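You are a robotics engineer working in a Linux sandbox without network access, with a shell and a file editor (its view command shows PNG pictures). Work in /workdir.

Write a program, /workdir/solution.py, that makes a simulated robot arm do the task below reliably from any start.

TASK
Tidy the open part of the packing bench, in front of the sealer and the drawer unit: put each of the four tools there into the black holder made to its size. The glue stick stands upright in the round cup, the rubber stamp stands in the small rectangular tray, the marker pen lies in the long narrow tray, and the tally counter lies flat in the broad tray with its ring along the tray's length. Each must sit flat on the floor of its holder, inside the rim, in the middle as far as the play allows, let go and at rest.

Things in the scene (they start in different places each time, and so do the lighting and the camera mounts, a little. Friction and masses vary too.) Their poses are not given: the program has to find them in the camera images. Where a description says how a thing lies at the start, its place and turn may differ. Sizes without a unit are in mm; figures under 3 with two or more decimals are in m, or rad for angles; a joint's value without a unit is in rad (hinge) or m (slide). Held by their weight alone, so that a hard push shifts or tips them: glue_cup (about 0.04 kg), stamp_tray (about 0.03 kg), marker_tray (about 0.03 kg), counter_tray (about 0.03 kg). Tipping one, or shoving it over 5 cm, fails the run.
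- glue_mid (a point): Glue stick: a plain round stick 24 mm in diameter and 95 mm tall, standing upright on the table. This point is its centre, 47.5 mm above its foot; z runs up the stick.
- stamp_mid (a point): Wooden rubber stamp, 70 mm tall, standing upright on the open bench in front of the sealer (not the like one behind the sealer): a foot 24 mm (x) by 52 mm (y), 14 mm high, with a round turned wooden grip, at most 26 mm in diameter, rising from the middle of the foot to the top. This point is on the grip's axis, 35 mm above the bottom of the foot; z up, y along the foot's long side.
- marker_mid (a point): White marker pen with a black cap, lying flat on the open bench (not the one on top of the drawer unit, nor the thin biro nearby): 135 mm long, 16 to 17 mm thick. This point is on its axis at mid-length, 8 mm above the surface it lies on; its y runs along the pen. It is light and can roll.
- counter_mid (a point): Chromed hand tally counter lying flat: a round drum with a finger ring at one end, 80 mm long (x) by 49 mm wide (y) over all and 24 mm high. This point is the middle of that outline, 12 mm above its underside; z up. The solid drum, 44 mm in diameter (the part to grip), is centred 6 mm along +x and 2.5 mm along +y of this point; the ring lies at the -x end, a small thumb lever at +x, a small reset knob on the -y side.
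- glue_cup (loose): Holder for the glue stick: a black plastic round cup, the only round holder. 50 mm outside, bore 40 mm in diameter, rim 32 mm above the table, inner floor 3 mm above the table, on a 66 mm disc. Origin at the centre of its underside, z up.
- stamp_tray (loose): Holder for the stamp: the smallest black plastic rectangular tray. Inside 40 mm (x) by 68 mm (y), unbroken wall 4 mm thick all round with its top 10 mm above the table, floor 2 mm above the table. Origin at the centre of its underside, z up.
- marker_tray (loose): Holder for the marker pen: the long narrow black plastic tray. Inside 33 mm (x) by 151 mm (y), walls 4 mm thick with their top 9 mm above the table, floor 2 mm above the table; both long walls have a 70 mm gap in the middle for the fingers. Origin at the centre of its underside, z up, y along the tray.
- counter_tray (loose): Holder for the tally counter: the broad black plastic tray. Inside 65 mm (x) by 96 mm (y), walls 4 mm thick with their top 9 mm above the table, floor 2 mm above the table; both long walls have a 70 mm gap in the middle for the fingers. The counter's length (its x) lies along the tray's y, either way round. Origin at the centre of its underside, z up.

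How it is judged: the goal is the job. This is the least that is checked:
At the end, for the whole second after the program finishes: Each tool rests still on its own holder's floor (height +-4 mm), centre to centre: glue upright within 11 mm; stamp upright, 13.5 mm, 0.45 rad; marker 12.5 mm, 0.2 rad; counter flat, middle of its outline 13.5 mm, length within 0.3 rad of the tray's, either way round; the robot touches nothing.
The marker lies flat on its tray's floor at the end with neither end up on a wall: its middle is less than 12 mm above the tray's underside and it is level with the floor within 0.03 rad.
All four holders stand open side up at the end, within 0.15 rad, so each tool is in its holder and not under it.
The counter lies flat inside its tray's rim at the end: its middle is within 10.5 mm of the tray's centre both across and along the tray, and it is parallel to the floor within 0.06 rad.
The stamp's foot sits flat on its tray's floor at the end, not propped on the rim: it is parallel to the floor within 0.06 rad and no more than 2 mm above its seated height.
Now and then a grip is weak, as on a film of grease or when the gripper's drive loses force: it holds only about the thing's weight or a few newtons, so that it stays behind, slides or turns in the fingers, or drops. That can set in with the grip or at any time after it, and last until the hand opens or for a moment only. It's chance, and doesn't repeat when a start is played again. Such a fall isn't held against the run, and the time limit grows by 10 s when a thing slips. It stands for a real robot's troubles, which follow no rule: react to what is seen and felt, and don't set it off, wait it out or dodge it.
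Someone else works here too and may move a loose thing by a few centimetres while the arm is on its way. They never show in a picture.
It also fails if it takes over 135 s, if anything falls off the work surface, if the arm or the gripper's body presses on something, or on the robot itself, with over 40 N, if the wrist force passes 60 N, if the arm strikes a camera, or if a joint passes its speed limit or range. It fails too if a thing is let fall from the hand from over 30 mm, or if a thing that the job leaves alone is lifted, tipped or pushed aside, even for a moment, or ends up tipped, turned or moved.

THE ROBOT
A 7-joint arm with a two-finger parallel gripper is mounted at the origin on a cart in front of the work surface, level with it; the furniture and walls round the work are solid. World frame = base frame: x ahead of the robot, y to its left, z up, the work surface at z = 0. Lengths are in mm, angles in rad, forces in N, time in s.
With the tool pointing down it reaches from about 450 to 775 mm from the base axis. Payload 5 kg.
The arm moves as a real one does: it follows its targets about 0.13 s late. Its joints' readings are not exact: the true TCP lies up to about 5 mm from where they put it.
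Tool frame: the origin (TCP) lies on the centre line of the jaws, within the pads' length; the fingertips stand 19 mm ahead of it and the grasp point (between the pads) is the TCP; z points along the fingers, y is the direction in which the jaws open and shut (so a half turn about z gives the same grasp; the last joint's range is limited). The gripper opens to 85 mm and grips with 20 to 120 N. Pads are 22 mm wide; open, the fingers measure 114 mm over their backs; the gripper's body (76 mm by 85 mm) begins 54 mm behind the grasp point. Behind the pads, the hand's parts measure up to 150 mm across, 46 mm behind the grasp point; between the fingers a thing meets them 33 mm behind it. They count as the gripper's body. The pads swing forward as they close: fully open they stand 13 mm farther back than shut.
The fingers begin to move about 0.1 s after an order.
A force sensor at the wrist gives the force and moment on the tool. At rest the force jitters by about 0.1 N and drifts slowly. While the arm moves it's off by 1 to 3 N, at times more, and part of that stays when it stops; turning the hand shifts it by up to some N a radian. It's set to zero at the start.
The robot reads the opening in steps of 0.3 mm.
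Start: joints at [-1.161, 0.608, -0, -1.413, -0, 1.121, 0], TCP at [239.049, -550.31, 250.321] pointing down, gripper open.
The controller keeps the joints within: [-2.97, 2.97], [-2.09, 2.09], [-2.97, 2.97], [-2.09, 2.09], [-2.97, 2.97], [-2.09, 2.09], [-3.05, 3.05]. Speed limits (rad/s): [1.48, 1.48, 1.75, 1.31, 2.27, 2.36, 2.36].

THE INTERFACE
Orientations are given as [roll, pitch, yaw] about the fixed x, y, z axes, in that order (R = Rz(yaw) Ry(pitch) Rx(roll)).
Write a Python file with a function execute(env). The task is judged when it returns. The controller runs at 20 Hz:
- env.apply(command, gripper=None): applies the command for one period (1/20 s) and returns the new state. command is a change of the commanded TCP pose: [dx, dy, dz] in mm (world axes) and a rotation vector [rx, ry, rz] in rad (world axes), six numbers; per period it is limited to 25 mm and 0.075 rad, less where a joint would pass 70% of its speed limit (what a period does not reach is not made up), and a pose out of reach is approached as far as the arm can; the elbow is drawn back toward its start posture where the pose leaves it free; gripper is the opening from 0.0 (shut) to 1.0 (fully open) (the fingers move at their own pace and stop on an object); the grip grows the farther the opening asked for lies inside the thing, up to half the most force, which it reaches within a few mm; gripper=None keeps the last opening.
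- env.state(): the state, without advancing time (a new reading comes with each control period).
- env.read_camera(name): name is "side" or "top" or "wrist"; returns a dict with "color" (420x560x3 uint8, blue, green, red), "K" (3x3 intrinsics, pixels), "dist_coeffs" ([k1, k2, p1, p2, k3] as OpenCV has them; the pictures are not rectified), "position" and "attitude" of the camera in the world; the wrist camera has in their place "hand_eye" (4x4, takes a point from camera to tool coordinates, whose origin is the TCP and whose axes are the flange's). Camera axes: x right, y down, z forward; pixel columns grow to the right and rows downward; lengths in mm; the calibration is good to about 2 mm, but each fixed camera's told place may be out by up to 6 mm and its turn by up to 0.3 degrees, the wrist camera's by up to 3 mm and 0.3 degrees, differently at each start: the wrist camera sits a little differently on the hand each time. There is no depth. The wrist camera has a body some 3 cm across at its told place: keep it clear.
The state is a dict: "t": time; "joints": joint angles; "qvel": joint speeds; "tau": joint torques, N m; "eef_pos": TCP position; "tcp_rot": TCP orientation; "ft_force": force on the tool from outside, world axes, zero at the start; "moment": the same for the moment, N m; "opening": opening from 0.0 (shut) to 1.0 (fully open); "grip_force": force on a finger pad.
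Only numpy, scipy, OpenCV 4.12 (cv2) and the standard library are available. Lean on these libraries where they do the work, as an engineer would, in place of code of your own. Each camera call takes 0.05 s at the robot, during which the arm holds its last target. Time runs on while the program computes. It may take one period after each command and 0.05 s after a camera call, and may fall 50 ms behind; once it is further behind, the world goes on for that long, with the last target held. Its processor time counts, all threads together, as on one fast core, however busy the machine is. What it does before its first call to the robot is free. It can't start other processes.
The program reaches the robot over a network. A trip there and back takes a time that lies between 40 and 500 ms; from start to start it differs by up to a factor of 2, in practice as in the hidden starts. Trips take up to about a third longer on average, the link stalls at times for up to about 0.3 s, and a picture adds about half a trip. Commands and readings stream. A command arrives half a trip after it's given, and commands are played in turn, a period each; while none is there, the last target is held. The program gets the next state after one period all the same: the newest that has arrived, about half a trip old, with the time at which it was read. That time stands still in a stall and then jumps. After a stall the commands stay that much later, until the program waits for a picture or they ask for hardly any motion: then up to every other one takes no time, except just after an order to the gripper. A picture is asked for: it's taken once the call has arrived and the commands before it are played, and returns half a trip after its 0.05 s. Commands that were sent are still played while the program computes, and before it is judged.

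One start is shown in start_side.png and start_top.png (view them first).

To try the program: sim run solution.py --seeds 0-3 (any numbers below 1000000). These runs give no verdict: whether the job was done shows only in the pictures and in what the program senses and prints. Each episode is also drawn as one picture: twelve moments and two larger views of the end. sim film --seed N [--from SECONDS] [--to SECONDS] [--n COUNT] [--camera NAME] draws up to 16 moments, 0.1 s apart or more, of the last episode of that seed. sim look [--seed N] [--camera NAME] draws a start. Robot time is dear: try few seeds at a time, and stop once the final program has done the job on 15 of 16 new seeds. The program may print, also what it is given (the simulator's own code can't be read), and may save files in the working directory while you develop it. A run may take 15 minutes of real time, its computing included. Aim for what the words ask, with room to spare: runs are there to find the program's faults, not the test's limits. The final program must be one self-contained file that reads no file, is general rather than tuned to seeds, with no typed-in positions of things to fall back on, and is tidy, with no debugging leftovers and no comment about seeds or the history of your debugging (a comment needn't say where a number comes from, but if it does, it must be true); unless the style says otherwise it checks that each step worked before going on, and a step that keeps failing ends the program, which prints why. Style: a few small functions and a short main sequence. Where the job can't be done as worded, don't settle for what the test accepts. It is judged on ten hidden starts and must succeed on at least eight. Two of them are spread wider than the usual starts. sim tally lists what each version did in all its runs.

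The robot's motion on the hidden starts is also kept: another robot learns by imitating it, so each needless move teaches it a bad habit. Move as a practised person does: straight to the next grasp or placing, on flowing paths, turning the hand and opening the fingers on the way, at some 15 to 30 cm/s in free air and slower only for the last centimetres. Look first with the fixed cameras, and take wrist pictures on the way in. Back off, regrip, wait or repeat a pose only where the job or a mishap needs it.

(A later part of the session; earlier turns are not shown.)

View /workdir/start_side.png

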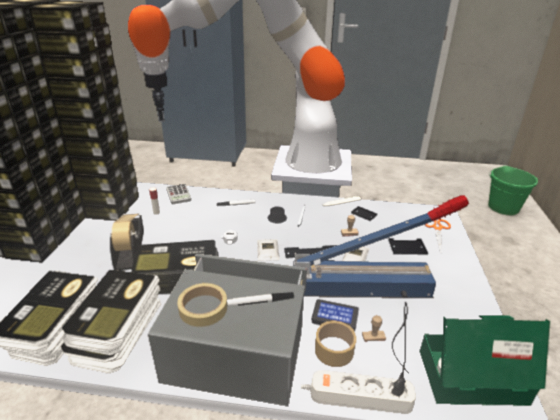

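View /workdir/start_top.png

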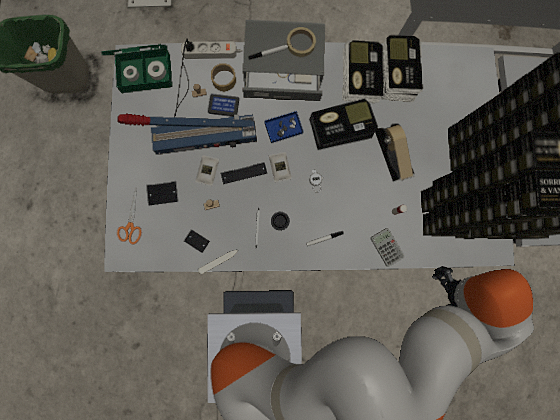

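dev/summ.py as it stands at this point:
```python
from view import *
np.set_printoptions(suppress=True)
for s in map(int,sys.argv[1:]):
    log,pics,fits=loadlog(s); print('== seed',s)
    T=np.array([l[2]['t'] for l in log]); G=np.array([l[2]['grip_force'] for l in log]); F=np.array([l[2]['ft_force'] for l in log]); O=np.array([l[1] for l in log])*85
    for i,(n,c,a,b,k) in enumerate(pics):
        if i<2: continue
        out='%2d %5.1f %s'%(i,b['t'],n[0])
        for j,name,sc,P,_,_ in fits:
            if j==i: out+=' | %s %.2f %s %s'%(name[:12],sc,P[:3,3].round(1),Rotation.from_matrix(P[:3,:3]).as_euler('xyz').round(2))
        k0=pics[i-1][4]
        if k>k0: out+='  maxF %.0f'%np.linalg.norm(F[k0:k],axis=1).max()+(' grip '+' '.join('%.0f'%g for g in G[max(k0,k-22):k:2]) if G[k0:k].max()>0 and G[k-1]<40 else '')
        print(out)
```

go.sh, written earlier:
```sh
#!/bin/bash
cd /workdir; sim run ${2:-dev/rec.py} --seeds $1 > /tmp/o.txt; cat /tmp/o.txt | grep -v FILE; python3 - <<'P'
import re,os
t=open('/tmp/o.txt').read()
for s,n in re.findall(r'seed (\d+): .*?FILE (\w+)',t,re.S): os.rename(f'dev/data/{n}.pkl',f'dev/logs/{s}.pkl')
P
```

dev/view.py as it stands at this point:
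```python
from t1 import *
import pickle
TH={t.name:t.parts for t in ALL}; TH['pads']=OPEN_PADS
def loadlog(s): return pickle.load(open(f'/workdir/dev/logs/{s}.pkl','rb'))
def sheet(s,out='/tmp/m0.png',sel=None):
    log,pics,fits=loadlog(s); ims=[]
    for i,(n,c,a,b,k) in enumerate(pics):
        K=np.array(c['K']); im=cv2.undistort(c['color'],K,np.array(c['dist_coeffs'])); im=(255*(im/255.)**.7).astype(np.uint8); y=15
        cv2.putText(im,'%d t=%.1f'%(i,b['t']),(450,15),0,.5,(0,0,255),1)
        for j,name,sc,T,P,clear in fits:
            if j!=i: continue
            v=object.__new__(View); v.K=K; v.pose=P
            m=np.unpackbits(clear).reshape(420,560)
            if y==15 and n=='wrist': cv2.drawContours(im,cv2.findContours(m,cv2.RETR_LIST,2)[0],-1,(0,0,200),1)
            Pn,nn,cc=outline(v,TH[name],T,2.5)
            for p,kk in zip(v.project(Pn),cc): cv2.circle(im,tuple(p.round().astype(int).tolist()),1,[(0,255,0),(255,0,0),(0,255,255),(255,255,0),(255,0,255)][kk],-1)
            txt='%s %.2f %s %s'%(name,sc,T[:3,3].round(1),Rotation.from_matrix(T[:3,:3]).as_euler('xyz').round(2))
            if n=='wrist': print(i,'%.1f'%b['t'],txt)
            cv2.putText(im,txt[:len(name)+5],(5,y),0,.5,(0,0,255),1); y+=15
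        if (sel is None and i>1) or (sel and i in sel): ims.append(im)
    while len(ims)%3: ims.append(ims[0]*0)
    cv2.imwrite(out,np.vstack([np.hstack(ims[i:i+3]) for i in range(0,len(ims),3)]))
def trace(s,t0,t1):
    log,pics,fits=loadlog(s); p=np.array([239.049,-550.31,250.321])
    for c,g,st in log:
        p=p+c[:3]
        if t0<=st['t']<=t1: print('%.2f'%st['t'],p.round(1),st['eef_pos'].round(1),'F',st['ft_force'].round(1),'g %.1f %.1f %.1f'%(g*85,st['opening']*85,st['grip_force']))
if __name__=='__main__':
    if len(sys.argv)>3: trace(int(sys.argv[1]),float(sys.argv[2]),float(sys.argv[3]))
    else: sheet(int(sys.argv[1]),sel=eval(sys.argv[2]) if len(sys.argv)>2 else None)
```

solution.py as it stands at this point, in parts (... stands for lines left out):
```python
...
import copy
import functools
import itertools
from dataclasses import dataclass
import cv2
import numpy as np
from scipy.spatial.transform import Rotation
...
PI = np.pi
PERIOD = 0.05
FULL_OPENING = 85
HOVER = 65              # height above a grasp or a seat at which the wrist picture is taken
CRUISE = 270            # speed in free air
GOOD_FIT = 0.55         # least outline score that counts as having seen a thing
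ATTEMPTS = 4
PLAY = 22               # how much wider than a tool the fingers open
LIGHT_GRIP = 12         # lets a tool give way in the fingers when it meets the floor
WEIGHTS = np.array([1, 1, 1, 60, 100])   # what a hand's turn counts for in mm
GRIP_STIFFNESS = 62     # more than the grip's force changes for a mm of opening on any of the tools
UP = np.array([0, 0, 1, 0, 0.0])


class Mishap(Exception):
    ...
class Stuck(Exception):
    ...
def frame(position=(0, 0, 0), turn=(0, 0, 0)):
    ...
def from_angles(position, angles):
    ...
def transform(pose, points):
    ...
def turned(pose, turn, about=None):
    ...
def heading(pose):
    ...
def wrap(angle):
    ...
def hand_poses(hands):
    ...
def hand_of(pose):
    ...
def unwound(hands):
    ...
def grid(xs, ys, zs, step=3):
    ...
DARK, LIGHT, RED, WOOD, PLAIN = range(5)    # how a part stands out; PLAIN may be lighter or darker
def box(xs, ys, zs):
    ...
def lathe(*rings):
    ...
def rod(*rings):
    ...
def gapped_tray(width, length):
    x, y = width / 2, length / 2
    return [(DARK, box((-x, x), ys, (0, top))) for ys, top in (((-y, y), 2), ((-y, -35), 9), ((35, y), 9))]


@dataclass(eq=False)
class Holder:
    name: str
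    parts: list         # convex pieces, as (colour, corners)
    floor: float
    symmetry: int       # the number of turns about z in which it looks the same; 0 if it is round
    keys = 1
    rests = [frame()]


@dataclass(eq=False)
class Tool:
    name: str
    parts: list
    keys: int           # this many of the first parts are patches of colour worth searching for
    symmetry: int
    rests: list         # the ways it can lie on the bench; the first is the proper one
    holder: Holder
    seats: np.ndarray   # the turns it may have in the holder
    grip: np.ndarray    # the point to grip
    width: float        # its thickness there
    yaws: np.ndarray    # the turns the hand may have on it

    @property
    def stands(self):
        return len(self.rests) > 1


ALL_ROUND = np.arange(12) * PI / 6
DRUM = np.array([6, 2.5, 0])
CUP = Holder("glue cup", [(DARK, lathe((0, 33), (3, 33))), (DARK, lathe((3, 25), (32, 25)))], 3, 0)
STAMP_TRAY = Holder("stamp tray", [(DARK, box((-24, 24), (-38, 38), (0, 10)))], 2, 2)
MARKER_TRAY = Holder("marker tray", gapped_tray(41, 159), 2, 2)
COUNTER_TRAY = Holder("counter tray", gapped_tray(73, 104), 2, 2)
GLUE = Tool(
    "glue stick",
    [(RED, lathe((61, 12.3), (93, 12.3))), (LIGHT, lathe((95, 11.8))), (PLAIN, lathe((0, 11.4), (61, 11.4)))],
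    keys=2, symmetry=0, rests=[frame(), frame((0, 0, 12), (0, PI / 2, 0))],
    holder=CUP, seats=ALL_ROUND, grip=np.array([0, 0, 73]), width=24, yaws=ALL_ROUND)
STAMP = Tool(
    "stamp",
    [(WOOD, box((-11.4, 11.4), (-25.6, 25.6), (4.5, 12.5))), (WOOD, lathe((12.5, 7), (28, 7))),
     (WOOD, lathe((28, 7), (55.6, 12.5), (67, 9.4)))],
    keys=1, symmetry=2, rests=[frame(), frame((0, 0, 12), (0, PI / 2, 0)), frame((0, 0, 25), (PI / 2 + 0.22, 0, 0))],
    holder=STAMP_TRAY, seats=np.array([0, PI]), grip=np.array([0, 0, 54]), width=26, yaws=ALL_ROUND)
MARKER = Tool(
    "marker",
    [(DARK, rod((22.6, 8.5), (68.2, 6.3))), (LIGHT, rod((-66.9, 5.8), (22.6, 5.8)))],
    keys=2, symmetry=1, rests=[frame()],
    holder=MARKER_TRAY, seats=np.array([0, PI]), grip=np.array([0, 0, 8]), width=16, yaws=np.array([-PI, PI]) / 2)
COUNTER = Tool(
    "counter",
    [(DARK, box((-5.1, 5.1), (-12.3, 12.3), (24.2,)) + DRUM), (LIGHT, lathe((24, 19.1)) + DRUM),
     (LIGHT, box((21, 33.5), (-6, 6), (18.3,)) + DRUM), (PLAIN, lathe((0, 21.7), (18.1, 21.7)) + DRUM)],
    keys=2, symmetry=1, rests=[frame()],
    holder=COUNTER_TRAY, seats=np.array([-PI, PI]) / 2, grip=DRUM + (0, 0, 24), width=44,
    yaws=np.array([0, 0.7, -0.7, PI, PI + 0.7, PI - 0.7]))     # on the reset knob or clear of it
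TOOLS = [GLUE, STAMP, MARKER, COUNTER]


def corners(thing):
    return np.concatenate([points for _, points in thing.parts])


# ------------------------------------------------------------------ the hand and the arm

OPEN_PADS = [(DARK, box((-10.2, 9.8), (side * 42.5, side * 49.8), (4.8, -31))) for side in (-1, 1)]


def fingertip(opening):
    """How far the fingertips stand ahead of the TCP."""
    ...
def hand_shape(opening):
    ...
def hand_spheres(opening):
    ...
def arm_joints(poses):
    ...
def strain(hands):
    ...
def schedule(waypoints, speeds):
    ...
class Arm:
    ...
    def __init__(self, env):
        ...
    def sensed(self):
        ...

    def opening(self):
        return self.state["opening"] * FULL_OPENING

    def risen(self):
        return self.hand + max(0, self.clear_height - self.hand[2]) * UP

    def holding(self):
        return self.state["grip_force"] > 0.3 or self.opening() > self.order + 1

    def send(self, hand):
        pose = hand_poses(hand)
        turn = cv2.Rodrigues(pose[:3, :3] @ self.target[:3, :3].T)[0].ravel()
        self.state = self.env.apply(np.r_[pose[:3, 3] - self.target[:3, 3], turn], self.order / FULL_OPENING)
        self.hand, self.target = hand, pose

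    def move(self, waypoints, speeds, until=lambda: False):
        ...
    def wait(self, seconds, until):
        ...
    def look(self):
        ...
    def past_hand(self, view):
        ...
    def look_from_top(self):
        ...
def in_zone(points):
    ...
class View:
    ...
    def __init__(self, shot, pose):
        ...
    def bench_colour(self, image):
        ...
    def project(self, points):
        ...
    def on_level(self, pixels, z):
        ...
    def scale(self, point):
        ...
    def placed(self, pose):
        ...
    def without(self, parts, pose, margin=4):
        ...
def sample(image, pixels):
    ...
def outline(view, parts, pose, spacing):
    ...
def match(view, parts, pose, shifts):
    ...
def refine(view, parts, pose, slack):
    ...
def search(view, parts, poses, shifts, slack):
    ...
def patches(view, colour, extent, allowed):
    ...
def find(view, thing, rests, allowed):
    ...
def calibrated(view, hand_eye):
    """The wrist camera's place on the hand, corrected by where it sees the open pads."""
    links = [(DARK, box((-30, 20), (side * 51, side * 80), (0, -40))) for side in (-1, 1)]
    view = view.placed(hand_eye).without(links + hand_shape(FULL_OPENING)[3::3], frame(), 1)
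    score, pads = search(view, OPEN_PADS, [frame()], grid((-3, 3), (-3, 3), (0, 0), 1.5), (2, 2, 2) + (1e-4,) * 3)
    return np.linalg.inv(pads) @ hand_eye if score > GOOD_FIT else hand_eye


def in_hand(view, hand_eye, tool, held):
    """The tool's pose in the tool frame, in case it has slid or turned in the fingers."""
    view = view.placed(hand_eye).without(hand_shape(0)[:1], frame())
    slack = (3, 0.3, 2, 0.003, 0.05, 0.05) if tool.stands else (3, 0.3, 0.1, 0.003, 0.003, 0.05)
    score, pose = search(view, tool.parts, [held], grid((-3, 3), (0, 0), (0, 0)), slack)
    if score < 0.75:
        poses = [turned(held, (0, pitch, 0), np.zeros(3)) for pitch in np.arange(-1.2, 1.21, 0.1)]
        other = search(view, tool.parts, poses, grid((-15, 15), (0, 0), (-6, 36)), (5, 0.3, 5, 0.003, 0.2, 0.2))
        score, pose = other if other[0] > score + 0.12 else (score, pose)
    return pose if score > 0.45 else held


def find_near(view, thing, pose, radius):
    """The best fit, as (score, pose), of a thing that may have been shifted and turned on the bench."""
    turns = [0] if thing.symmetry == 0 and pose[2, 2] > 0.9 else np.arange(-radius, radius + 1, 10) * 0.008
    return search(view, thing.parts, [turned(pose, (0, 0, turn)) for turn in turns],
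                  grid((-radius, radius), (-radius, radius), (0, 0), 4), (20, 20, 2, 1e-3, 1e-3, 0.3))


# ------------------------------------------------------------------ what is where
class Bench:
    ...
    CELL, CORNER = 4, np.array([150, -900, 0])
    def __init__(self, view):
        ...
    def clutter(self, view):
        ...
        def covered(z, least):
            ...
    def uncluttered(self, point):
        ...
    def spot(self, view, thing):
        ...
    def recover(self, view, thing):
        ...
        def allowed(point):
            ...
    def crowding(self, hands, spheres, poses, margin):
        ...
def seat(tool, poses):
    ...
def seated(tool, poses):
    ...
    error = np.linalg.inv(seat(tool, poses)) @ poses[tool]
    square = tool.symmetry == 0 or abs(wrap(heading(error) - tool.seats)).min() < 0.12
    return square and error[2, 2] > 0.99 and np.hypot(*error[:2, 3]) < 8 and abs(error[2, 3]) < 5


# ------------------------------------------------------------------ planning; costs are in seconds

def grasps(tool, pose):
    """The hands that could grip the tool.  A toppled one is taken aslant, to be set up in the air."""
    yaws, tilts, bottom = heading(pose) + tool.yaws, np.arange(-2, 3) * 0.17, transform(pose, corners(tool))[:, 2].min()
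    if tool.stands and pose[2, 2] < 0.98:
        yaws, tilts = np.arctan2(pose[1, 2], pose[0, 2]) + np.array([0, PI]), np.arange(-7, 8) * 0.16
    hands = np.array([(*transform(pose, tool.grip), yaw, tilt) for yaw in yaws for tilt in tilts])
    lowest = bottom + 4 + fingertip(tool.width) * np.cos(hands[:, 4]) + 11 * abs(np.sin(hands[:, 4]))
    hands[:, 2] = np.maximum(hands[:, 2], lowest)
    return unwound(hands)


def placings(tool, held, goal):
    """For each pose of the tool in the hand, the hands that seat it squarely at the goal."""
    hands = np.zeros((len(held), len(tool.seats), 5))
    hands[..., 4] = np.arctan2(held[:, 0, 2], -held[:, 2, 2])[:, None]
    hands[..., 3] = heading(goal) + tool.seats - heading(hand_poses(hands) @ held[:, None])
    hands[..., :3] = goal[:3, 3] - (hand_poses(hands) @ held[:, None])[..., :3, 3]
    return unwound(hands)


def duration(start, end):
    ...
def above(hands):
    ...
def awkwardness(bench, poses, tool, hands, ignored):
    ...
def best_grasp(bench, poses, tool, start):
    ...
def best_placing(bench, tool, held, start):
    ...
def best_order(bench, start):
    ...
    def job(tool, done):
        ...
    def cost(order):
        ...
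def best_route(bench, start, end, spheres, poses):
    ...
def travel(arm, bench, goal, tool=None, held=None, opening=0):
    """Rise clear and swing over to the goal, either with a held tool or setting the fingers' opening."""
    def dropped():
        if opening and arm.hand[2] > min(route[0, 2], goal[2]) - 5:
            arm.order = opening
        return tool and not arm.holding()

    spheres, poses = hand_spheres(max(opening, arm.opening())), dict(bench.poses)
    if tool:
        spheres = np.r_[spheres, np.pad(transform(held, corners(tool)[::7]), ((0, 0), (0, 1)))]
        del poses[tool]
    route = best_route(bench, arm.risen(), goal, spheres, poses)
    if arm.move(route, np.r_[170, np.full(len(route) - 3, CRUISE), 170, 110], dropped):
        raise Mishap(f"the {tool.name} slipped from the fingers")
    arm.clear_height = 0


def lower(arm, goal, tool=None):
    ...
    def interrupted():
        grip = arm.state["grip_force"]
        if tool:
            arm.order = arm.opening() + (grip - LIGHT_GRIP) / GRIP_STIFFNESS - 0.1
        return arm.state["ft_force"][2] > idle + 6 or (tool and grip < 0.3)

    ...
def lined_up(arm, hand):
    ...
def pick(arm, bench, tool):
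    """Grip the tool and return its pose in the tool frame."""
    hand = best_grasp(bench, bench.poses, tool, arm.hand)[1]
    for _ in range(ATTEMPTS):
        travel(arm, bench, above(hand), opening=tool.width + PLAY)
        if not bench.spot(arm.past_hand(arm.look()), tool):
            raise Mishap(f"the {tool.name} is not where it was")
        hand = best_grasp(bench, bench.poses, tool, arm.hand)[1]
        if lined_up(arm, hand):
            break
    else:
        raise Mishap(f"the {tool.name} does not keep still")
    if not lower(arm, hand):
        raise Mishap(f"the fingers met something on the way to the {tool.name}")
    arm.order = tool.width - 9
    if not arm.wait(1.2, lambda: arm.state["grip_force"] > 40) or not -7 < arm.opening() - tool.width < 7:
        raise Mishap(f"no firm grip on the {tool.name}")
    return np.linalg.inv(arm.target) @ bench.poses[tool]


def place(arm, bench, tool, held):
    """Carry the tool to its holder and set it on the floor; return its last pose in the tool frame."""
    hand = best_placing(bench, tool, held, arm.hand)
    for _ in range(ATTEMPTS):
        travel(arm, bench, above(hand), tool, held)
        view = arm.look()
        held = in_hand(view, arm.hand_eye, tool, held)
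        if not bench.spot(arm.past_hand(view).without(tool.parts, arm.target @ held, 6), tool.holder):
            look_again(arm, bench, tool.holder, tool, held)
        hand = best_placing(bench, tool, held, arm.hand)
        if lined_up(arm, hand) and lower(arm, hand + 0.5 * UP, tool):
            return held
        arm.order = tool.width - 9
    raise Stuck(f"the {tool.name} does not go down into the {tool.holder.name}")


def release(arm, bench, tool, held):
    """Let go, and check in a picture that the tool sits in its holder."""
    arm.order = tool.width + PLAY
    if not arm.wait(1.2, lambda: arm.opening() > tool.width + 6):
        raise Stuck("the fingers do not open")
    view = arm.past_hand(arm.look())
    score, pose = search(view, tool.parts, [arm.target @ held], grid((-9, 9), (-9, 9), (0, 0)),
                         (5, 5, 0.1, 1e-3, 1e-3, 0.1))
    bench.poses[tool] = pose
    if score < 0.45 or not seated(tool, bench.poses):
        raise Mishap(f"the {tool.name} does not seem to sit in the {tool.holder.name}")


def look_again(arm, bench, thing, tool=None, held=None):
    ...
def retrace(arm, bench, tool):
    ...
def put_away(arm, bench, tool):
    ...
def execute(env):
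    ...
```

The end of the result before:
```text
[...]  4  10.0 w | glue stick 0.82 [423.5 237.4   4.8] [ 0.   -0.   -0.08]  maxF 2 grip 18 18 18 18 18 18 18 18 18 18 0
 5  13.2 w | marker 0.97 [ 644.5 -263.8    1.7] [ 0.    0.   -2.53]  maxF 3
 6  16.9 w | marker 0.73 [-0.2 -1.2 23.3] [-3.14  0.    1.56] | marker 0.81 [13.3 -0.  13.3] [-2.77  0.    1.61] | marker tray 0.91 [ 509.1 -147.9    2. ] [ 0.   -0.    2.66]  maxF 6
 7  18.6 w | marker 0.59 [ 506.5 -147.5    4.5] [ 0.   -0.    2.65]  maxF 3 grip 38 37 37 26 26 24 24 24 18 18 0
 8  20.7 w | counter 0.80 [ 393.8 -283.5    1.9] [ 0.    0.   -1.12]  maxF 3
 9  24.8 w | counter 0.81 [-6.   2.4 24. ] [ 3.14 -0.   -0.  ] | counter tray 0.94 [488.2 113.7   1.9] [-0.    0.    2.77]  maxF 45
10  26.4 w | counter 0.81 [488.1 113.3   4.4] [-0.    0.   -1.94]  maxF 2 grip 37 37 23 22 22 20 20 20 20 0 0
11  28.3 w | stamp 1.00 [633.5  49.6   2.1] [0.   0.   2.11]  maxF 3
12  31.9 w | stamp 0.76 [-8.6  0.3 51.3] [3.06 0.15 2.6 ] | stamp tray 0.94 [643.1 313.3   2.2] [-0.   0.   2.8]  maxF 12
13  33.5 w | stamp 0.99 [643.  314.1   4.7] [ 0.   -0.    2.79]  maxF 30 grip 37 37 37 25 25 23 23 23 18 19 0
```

```bash
cd /workdir/dev; python3 view.py 5 21.7 22.5; echo;  python3 view.py 2 35.4 36.2; python3 view.py 4 "[12,13,10]" >/dev/null; cp /tmp/m0.png /tmp/a.png; python3 view.py 5 "[6,7,9]" > /dev/null;cp /tmp/m0.png /tmp/b.png; python3 view.py 2 "[2,3,4]" > /dev/null; python3 -c "
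import cv2,numpy as np
cv2.imwrite('/tmp/m0.png',np.vstack([cv2.imread('/tmp/%s.png'%n) for n in ('a','b','m0')]))"
```

View /tmp/m0.png

```text
21.72 [ 398.7 -287.8   25.9] [ 398.6 -287.8   29.7] F [ 0.1 -0.2 -0.6] g 66.0 65.9 0.0
21.77 [ 398.7 -287.8   25.9] [ 398.6 -287.8   28.1] F [ 0.1 -0.3  0.2] g 35.0 65.9 0.0
21.82 [ 398.7 -287.8   25.9] [ 398.6 -287.8   27.1] F [ 0.5 -0.1 -0.3] g 35.0 65.9 0.0
21.88 [ 398.7 -287.8   25.9] [ 398.6 -287.8   26.4] F [ 0.4 -0.  -0.3] g 35.0 65.9 0.0
21.92 [ 398.7 -287.8   25.9] [ 398.6 -287.8   26.2] F [ 0.3 -0.  -0.2] g 35.0 65.9 0.0
21.97 [ 398.7 -287.8   25.9] [ 398.6 -287.8   26. ] F [ 0.4 -0.3 -0.1] g 35.0 63.6 0.0
22.02 [ 398.7 -287.8   25.9] [ 398.6 -287.8   25.9] F [ 0.5 -0.1 -0. ] g 35.0 56.8 0.0
22.06 [ 398.7 -287.8   25.9] [ 398.6 -287.8   25.9] F [ 0.4 -0.1 -0.1] g 35.0 50.5 0.0
22.12 [ 398.7 -287.8   25.9] [ 398.7 -287.8   25.9] F [-4.4  5.7 44.3] g 35.0 40.8 47.0
22.17 [ 398.7 -287.8   26.1] [ 398.8 -287.9   26.2] F [-1.9  2.  18.6] g 35.0 40.5 58.1
22.22 [ 398.7 -287.8   27.1] [ 398.8 -287.9   26.2] F [-2.3  2.3 18.4] g 35.0 40.5 58.2
22.27 [ 398.7 -287.8   29.5] [ 398.8 -287.9   26.2] F [-2.3  2.3 18.4] g 35.0 40.5 58.2
22.32 [ 398.7 -287.8   33.8] [ 398.8 -287.9   26.2] F [-2.   2.2 16.2] g 35.0 40.5 58.4
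22.38 [ 398.7 -287.8   39.9] [ 398.7 -287.9   26.4] F [0.6 0.5 0.2] g 35.0 40.2 60.3
22.42 [ 398.7 -287.8   47.4] [ 398.7 -287.8   26.9] F [ 0.4 -0.  -1.4] g 35.0 40.2 60.5
22.48 [ 398.7 -287.8   55.6] [ 398.6 -287.7   28.9] F [-0.3 -0.2 -2.1] g 35.0 40.2 60.5

35.42 [680.5  44.5  25.7] [680.4  44.6  34.5] F [-1.  -0.2 -0.5] g 66.0 65.9 0.0
35.46 [680.5  44.5  25.7] [680.4  44.5  32. ] F [-0.8  0.5 -0.8] g 66.0 65.9 0.0
35.53 [680.5  44.5  25.7] [680.4  44.6  28.7] F [-0.6  0.1 -0.5] g 35.0 65.9 0.0
35.58 [680.5  44.5  25.7] [680.4  44.6  27.4] F [-0.3 -0.3 -0.7] g 35.0 65.9 0.0
35.62 [680.5  44.5  25.7] [680.4  44.5  26.7] F [-0.  -0.2 -0.5] g 35.0 65.9 0.0
35.67 [680.5  44.5  25.7] [680.4  44.6  26.2] F [ 0.2 -0.  -0.4] g 35.0 65.9 0.0
35.73 [680.5  44.5  25.7] [680.4  44.6  25.9] F [ 0.2 -0.3 -0.4] g 35.0 65.9 0.0
35.76 [680.5  44.5  25.7] [680.4  44.6  25.8] F [ 0.3 -0.4 -0.5] g 35.0 64.7 0.0
35.81 [680.5  44.5  25.7] [680.4  44.6  25.7] F [ 0.3 -0.3 -0. ] g 35.0 57.9 0.0
35.88 [680.5  44.5  25.7] [680.4  44.6  25.7] F [ 0.3 -0.1 -0. ] g 35.0 47.9 0.0
35.92 [680.5  44.5  25.7] [680.5  44.6  25.7] F [-12.2  -2.5  36. ] g 35.0 40.8 48.3
35.98 [680.5  44.5  25.9] [680.7  44.6  26. ] F [-1.4 -0.4  8.8] g 35.0 40.5 59.9
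36.02 [680.5  44.5  26.9] [680.7  44.6  26. ] F [-1.2 -0.4  9.4] g 35.0 40.5 59.9
36.08 [680.5  44.5  29.3] [680.7  44.6  26. ] F [-1.3 -0.5  9.2] g 35.0 40.5 59.9
36.12 [680.5  44.5  33.6] [680.7  44.6  26. ] F [-1.3 -0.6  9.1] g 35.0 40.5 59.9
36.17 [680.5  44.5  39.6] [680.7  44.6  26.1] F [-0.5 -0.4  6.6] g 35.0 40.5 59.7
```

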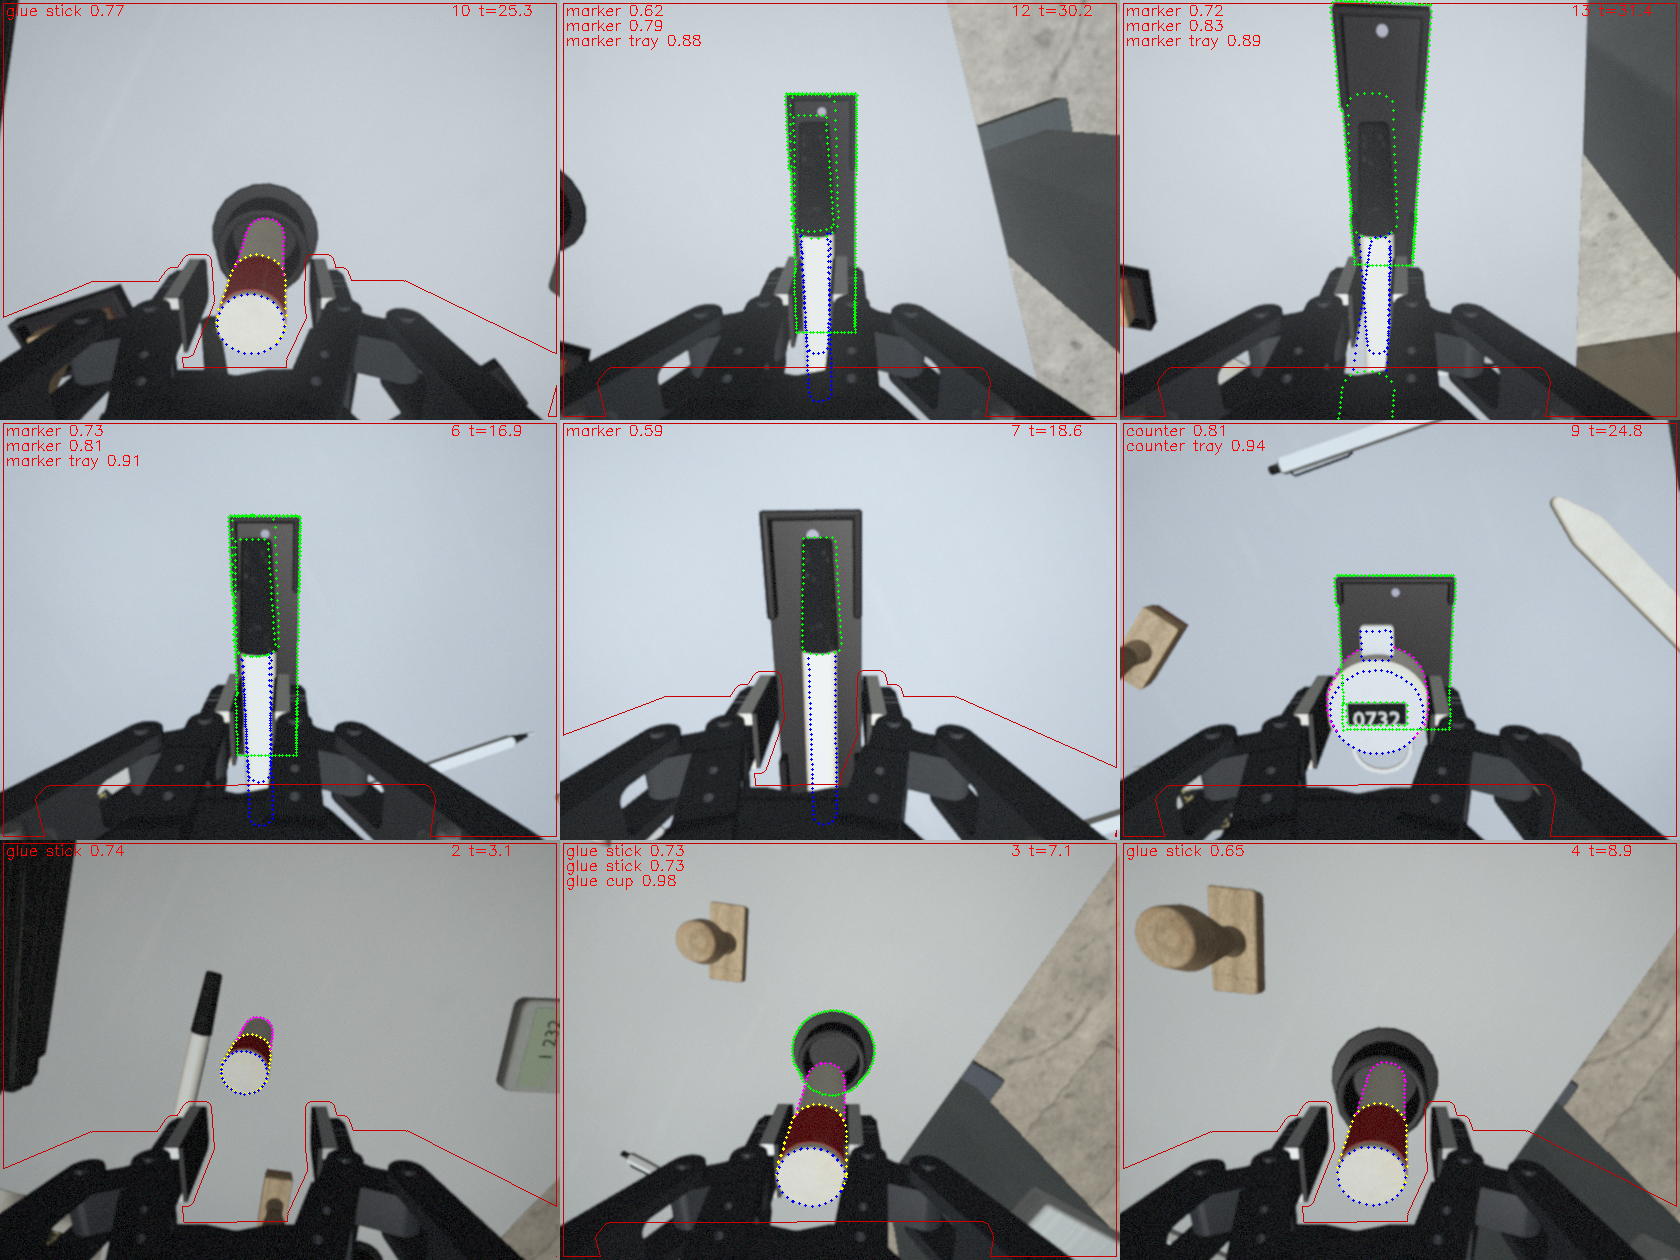

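```bash
cd /workdir; python3 - <<'E'
s=open('solution.py').read()
def rep(a,b,n=1):
    global s
    assert s.count(a)==n,(s.count(a),a); s=s.replace(a,b)
rep('''TOOLS = [GLUE, STAMP, MARKER, COUNTER]
''','''TOOLS = [GLUE, STAMP, MARKER, COUNTER]
BARREL = [(LIGHT, rod((-67, 7.2), (22.6, 7.7)))]


def against_black(tool):
    """The parts of a tool that show in front of its holder."""
    return BARREL if tool is MARKER else tool.parts
''')
a=s.index("def in_hand("); b=s.index("def find_near(")
s=s[:a]+'''def in_hand(view, hand_eye, tool, held):
    """The tool's pose in the tool frame, in case it has slid or turned in the fingers."""
    view, parts = view.placed(hand_eye).without(hand_shape(0)[:1], frame()), against_black(tool)
    score, pose = search(view, parts, [held], grid((-3, 3), (0, 0), (0, 0)), (3, 0.02, 0.02, 1e-3, 1e-3, 0.05))
    if tool is not MARKER:      # seen along its length, its pitch does not show; the floor levels it
        poses = [turned(held, (0, pitch, 0), np.zeros(3)) for pitch in np.arange(-1.2, 1.21, 0.1) if score < 0.7]
        other_score, other = search(view, parts, poses or [pose], grid((-12, 12), (0, 0), (-3, 33)),
                                    (5, 0.02, 5, 1e-3, 0.2, 0.2))
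        slid = np.linalg.norm((other - pose)[:3, 3]) > 5 or other[:3, 2] @ pose[:3, 2] < np.cos(0.1)
        if slid and other_score > score:
            score, pose = other_score, other
    return pose if score > 0.45 else held


'''+s[b:]
rep('''    lowest = bottom + 4 + fingertip(tool.width) * np.cos(hands[:, 4]) + 11 * abs(np.sin(hands[:, 4]))
    hands[:, 2] = np.maximum(hands[:, 2], lowest)
''','''    hands[:, 2] = np.maximum(hands[:, 2], bottom + 4 + finger_depth(tool, hands))
''')
rep('''def grasps(''','''def finger_depth(tool, hands):
    """How far the pads' lowest corners lie below the TCP."""
    return fingertip(tool.width) * np.cos(hands[..., 4]) + 11 * abs(np.sin(hands[..., 4]))


def grasps(''')
rep('''[..., :3, 3]
    return unwound(hands)''','''[..., :3, 3]
    hands[..., 2] = np.maximum(hands[..., 2], goal[2, 3] + 3 + finger_depth(tool, hands))
    return unwound(hands)''')
rep('''        if tool:
            arm.order = arm.opening() + (grip - LIGHT_GRIP) / GRIP_STIFFNESS - 0.1
''','''        if tool and grip > LIGHT_GRIP:
            arm.order = max(arm.order + 0.03, arm.opening() + (grip - LIGHT_GRIP) / GRIP_STIFFNESS - 0.1)
''')
rep("LIGHT_GRIP = 12 ","LIGHT_GRIP = 15 ")
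rep('''        return self.state["grip_force"] > 0.3 or self.opening() > self.order + 1
''','''        return self.state["grip_force"] > 0.1 or self.opening() > self.order + 1
''')
rep('''    arm.order = tool.width - 9
    if not arm.wait(1.2, lambda: arm.state["grip_force"] > 40) or not -7 < arm.opening() - tool.width < 7:''','''    arm.order = tool.width - 1.8    # the full squeeze would press the tool into the bench
    if not arm.wait(0.9, lambda: arm.state["grip_force"] > 10) or arm.opening() > tool.width + 7:''')
rep('''        arm.order = tool.width - 9
    raise Stuck(f"the {tool.name} does not go''','''    raise Stuck(f"the {tool.name} does not go''')
rep('''        if opening and arm.hand[2] > min(route[0, 2], goal[2]) - 5:
            arm.order = opening
        return tool and not arm.holding()
''','''        if tool and arm.hand[2] > min(low + 6, clear):
            arm.order = tool.width - 8
        elif not tool and arm.hand[2] > clear:
            arm.order = opening or arm.order
        return tool and arm.state["grip_force"] < 0.1 and arm.opening() < tool.width - 6
''')
rep('''    if arm.move(route, np.r_''','''    low, clear = arm.hand[2], min(route[0, 2], goal[2]) - 5
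    if arm.move(route, np.r_''')
rep('''    def holding(self):
        return self.state["grip_force"] > 0.1 or self.opening() > self.order + 1

''','')
rep("score, pose = search(view, tool.parts, [arm.target @ held]","score, pose = search(view, against_black(tool), [arm.target @ held]")
open('solution.py','w').write(s)
s=open('dev/rec.py').read()
s=s.replace("    def s2(","    names[id(S.BARREL)]='barrel'\n    def s2(")
open('dev/rec.py','w').write(s)
s=open('dev/view.py').read()
s=s.replace("TH['pads']=OPEN_PADS","TH['pads']=OPEN_PADS; TH['barrel']=BARREL")
open('dev/view.py','w').write(s)
E
dev/go.sh 4,6,7,8 || true; cd dev; python3 summ.py 4 6 7 8
```

```text
seed 4: ran (21.98 s, 0.71 s of it while the program computed)
  peaks (forces smoothed over 0.04 s; joint_speed as a share of its limit): {'wrist_N': 2.91, 'joint_speed': 0.41}
  printed:
    Mishap: no firm grip on the counter
    Mishap: no firm grip on the counter
    Mishap: no firm grip on the counter
    Mishap: no firm grip on the counter
    Giving up: the counter could not be put away in 4 tries
seed 6: ran (20.4 s, 1.0 s of it while the program computed)
  peaks (forces smoothed over 0.04 s; joint_speed as a share of its limit): {'wrist_N': 3.29, 'joint_speed': 0.26}
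  printed:
    Mishap: no firm grip on the counter
    Mishap: no firm grip on the counter
    Mishap: no firm grip on the counter
    Mishap: no firm grip on the counter
    Giving up: the counter could not be put away in 4 tries
seed 7: ran (36.01 s, 0.76 s of it while the program computed)
  peaks (forces smoothed over 0.04 s; joint_speed as a share of its limit): {'wrist_N': 4.57, 'joint_speed': 0.56}
  printed:
    Mishap: no firm grip on the stamp
    Mishap: no firm grip on the stamp
    Mishap: no firm grip on the stamp
    Mishap: no firm grip on the stamp
    Giving up: the stamp could not be put away in 4 tries
seed 8: ran (20.51 s, 0.82 s of it while the program computed)
  peaks (forces smoothed over 0.04 s; joint_speed as a share of its limit): {'wrist_N': 3.65, 'joint_speed': 0.29}
  printed:
    Mishap: no firm grip on the stamp
    Mishap: no firm grip on the stamp
    Mishap: no firm grip on the stamp
    Mishap: no firm grip on the stamp
    Giving up: the stamp could not be put away in 4 tries
seed 4 drawn, picture: /workdir/pics/film_38_4.png
seed 6 drawn, picture: /workdir/pics/film_38_6.png
seed 7 drawn, picture: /workdir/pics/film_38_7.png
seed 8 drawn, picture: /workdir/pics/film_38_8.png
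4 run
== seed 4
 2   4.2 w | counter 0.94 [452.   93.5   1.6] [ 0.   -0.    0.65]  maxF 4
 3   7.6 w | counter 0.98 [452.2  92.7   2. ] [ 0.   -0.    0.66]  maxF 4 grip 0 0 0 0 0 0 0 0 0 0 0
 4   8.4 w | counter 0.95 [452.1  92.5   2.1] [ 0.   -0.    0.65]  maxF 2
 5  11.9 w | counter 0.99 [452.5  92.6   2.2] [ 0.   -0.    0.66]  maxF 3 grip 0 0 0 0 0 0 0 0 0 0 0
 6  12.7 w | counter 0.95 [452.3  92.5   2.2] [ 0.   -0.    0.65]  maxF 2
 7  16.2 w | counter 0.98 [452.6  92.5   2.3] [ 0.   -0.    0.66]  maxF 3 grip 0 0 0 0 0 0 0 0 0 0 0
 8  17.1 w | counter 0.95 [452.5  92.4   2.2] [ 0.   -0.    0.65]  maxF 2
 9  20.5 w | counter 0.98 [452.8  92.5   2.3] [ 0.   -0.    0.66]  maxF 3 grip 0 0 0 0 0 0 0 0 0 0 0
== seed 6
 2   2.8 w | counter 0.89 [ 486.2 -407.8    2.7] [ 0.    0.   -0.52]  maxF 4
 3   6.3 w | counter 0.90 [ 485.8 -407.9    3. ] [ 0.    0.   -0.51]  maxF 4 grip 4 0 0 0 0 0 0 0 0 0 0
 4   7.1 w | counter 0.90 [ 486.  -408.2    3.2] [ 0.    0.   -0.52]  maxF 2
 5  10.5 w | counter 0.89 [ 485.7 -408.2    3.2] [ 0.    0.   -0.51]  maxF 2 grip 0 0 0 0 0 0 0 0 0 0 0
 6  11.3 w | counter 0.89 [ 485.7 -408.3    3.2] [ 0.    0.   -0.52]  maxF 3
 7  14.6 w | counter 0.89 [ 485.4 -408.4    3.2] [ 0.    0.   -0.51]  maxF 2 grip 4 0 0 0 0 0 0 0 0 0 0
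 8  15.6 w | counter 0.89 [ 485.4 -408.5    3.3] [ 0.    0.   -0.52]  maxF 2
 9  18.9 w | counter 0.90 [ 484.9 -408.3    3.3] [ 0.    0.   -0.51]  maxF 2 grip 4 0 0 0 0 0 0 0 0 0 0
== seed 7
 2   2.7 w | glue stick 0.81 [ 437.8 -349.5    0.9] [ 0.   -0.   -0.06]  maxF 4
 3   6.5 w | glue stick 0.83 [ 0.2 -0.  73. ] [-3.14 -0.   -1.04] | glue stick 0.83 [-0.6 -0.  71.9] [-3.13 -0.01 -1.01] | glue cup 0.98 [ 667.2 -184.9    1.9] [0. 0. 0.]  maxF 5
 4   8.1 w | glue stick 0.80 [ 667.3 -185.3    5.4] [-0.    0.    0.01]  maxF 2 grip 59 19 17 14 12 10 9 9 9 9 0
 5  10.0 w | marker 0.97 [ 533.9 -139.2    1.8] [ 0.    0.   -2.61]  maxF 2
 6  14.6 w | barrel 0.61 [-4.3  0.  23.3] [-3.14 -0.    1.55] | marker tray 0.89 [564.5 297.7   2.3] [-0.  -0.  -2.8]  maxF 4
 7  16.3 w | barrel 0.97 [564.2 298.2   4.8] [ 0.    0.   -2.83]  maxF 2 grip 45 42 41 36 30 28 26 22 20 19 0
 8  18.4 w | stamp 1.00 [616.2  39.1   2.1] [-0.   -0.    1.96]  maxF 3
 9  21.8 w | stamp 1.00 [615.9  40.    2.2] [ 0.   -0.    1.95]  maxF 3 grip 6 6 0 0 0 0 0 0 0 0 0
10  22.6 w | stamp 1.00 [616.1  39.7   2.3] [-0.   -0.    1.96]  maxF 1
11  26.0 w | stamp 1.00 [615.9  39.9   2.3] [-0.   -0.    1.95]  maxF 3 grip 6 6 0 0 0 0 0 0 0 0 0
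12  26.8 w | stamp 1.00 [616.2  39.6   2.3] [-0.   -0.    1.95]  maxF 1
13  30.2 w | stamp 1.00 [615.9  39.9   2.4] [-0.   -0.    1.95]  maxF 4 grip 6 6 0 0 0 0 0 0 0 0 0
14  31.1 w | stamp 1.00 [616.2  39.6   2.4] [-0.   -0.    1.96]  maxF 1
15  34.5 w | stamp 1.00 [615.9  39.9   2.5] [-0.   -0.    1.96]  maxF 4 grip 6 6 0 0 0 0 0 0 0 0 0
== seed 8
 2   3.5 w | stamp 0.93 [ 481.7 -164.7    0.9] [-0.   -0.    2.54]  maxF 4
 3   6.8 w | stamp 0.97 [ 481.4 -164.6    0.7] [-0.   -0.    2.54]  maxF 3 grip 6 0 0 0 0 0 0 0 0 0 0
 4   7.5 w | stamp 0.96 [ 481.6 -165.     0.9] [-0.   -0.    2.54]  maxF 1
 5  10.9 w | stamp 0.98 [ 481.5 -164.8    0.9] [-0.   -0.    2.54]  maxF 2 grip 6 6 0 0 0 0 0 0 0 0 0
 6  11.7 w | stamp 0.96 [ 481.6 -165.     1. ] [-0.   -0.    2.54]  maxF 1
 7  14.9 w | stamp 0.98 [ 481.6 -164.9    1. ] [-0.   -0.    2.54]  maxF 2 grip 6 6 0 0 0 0 0 0 0 0 0
 8  15.6 w | stamp 0.97 [ 481.7 -165.     1. ] [-0.   -0.    2.54]  maxF 2
 9  19.1 w | stamp 0.98 [ 481.6 -165.     1. ] [-0.   -0.    2.54]  maxF 2 grip 6 6 0 0 0 0 0 0 0 0 0
```

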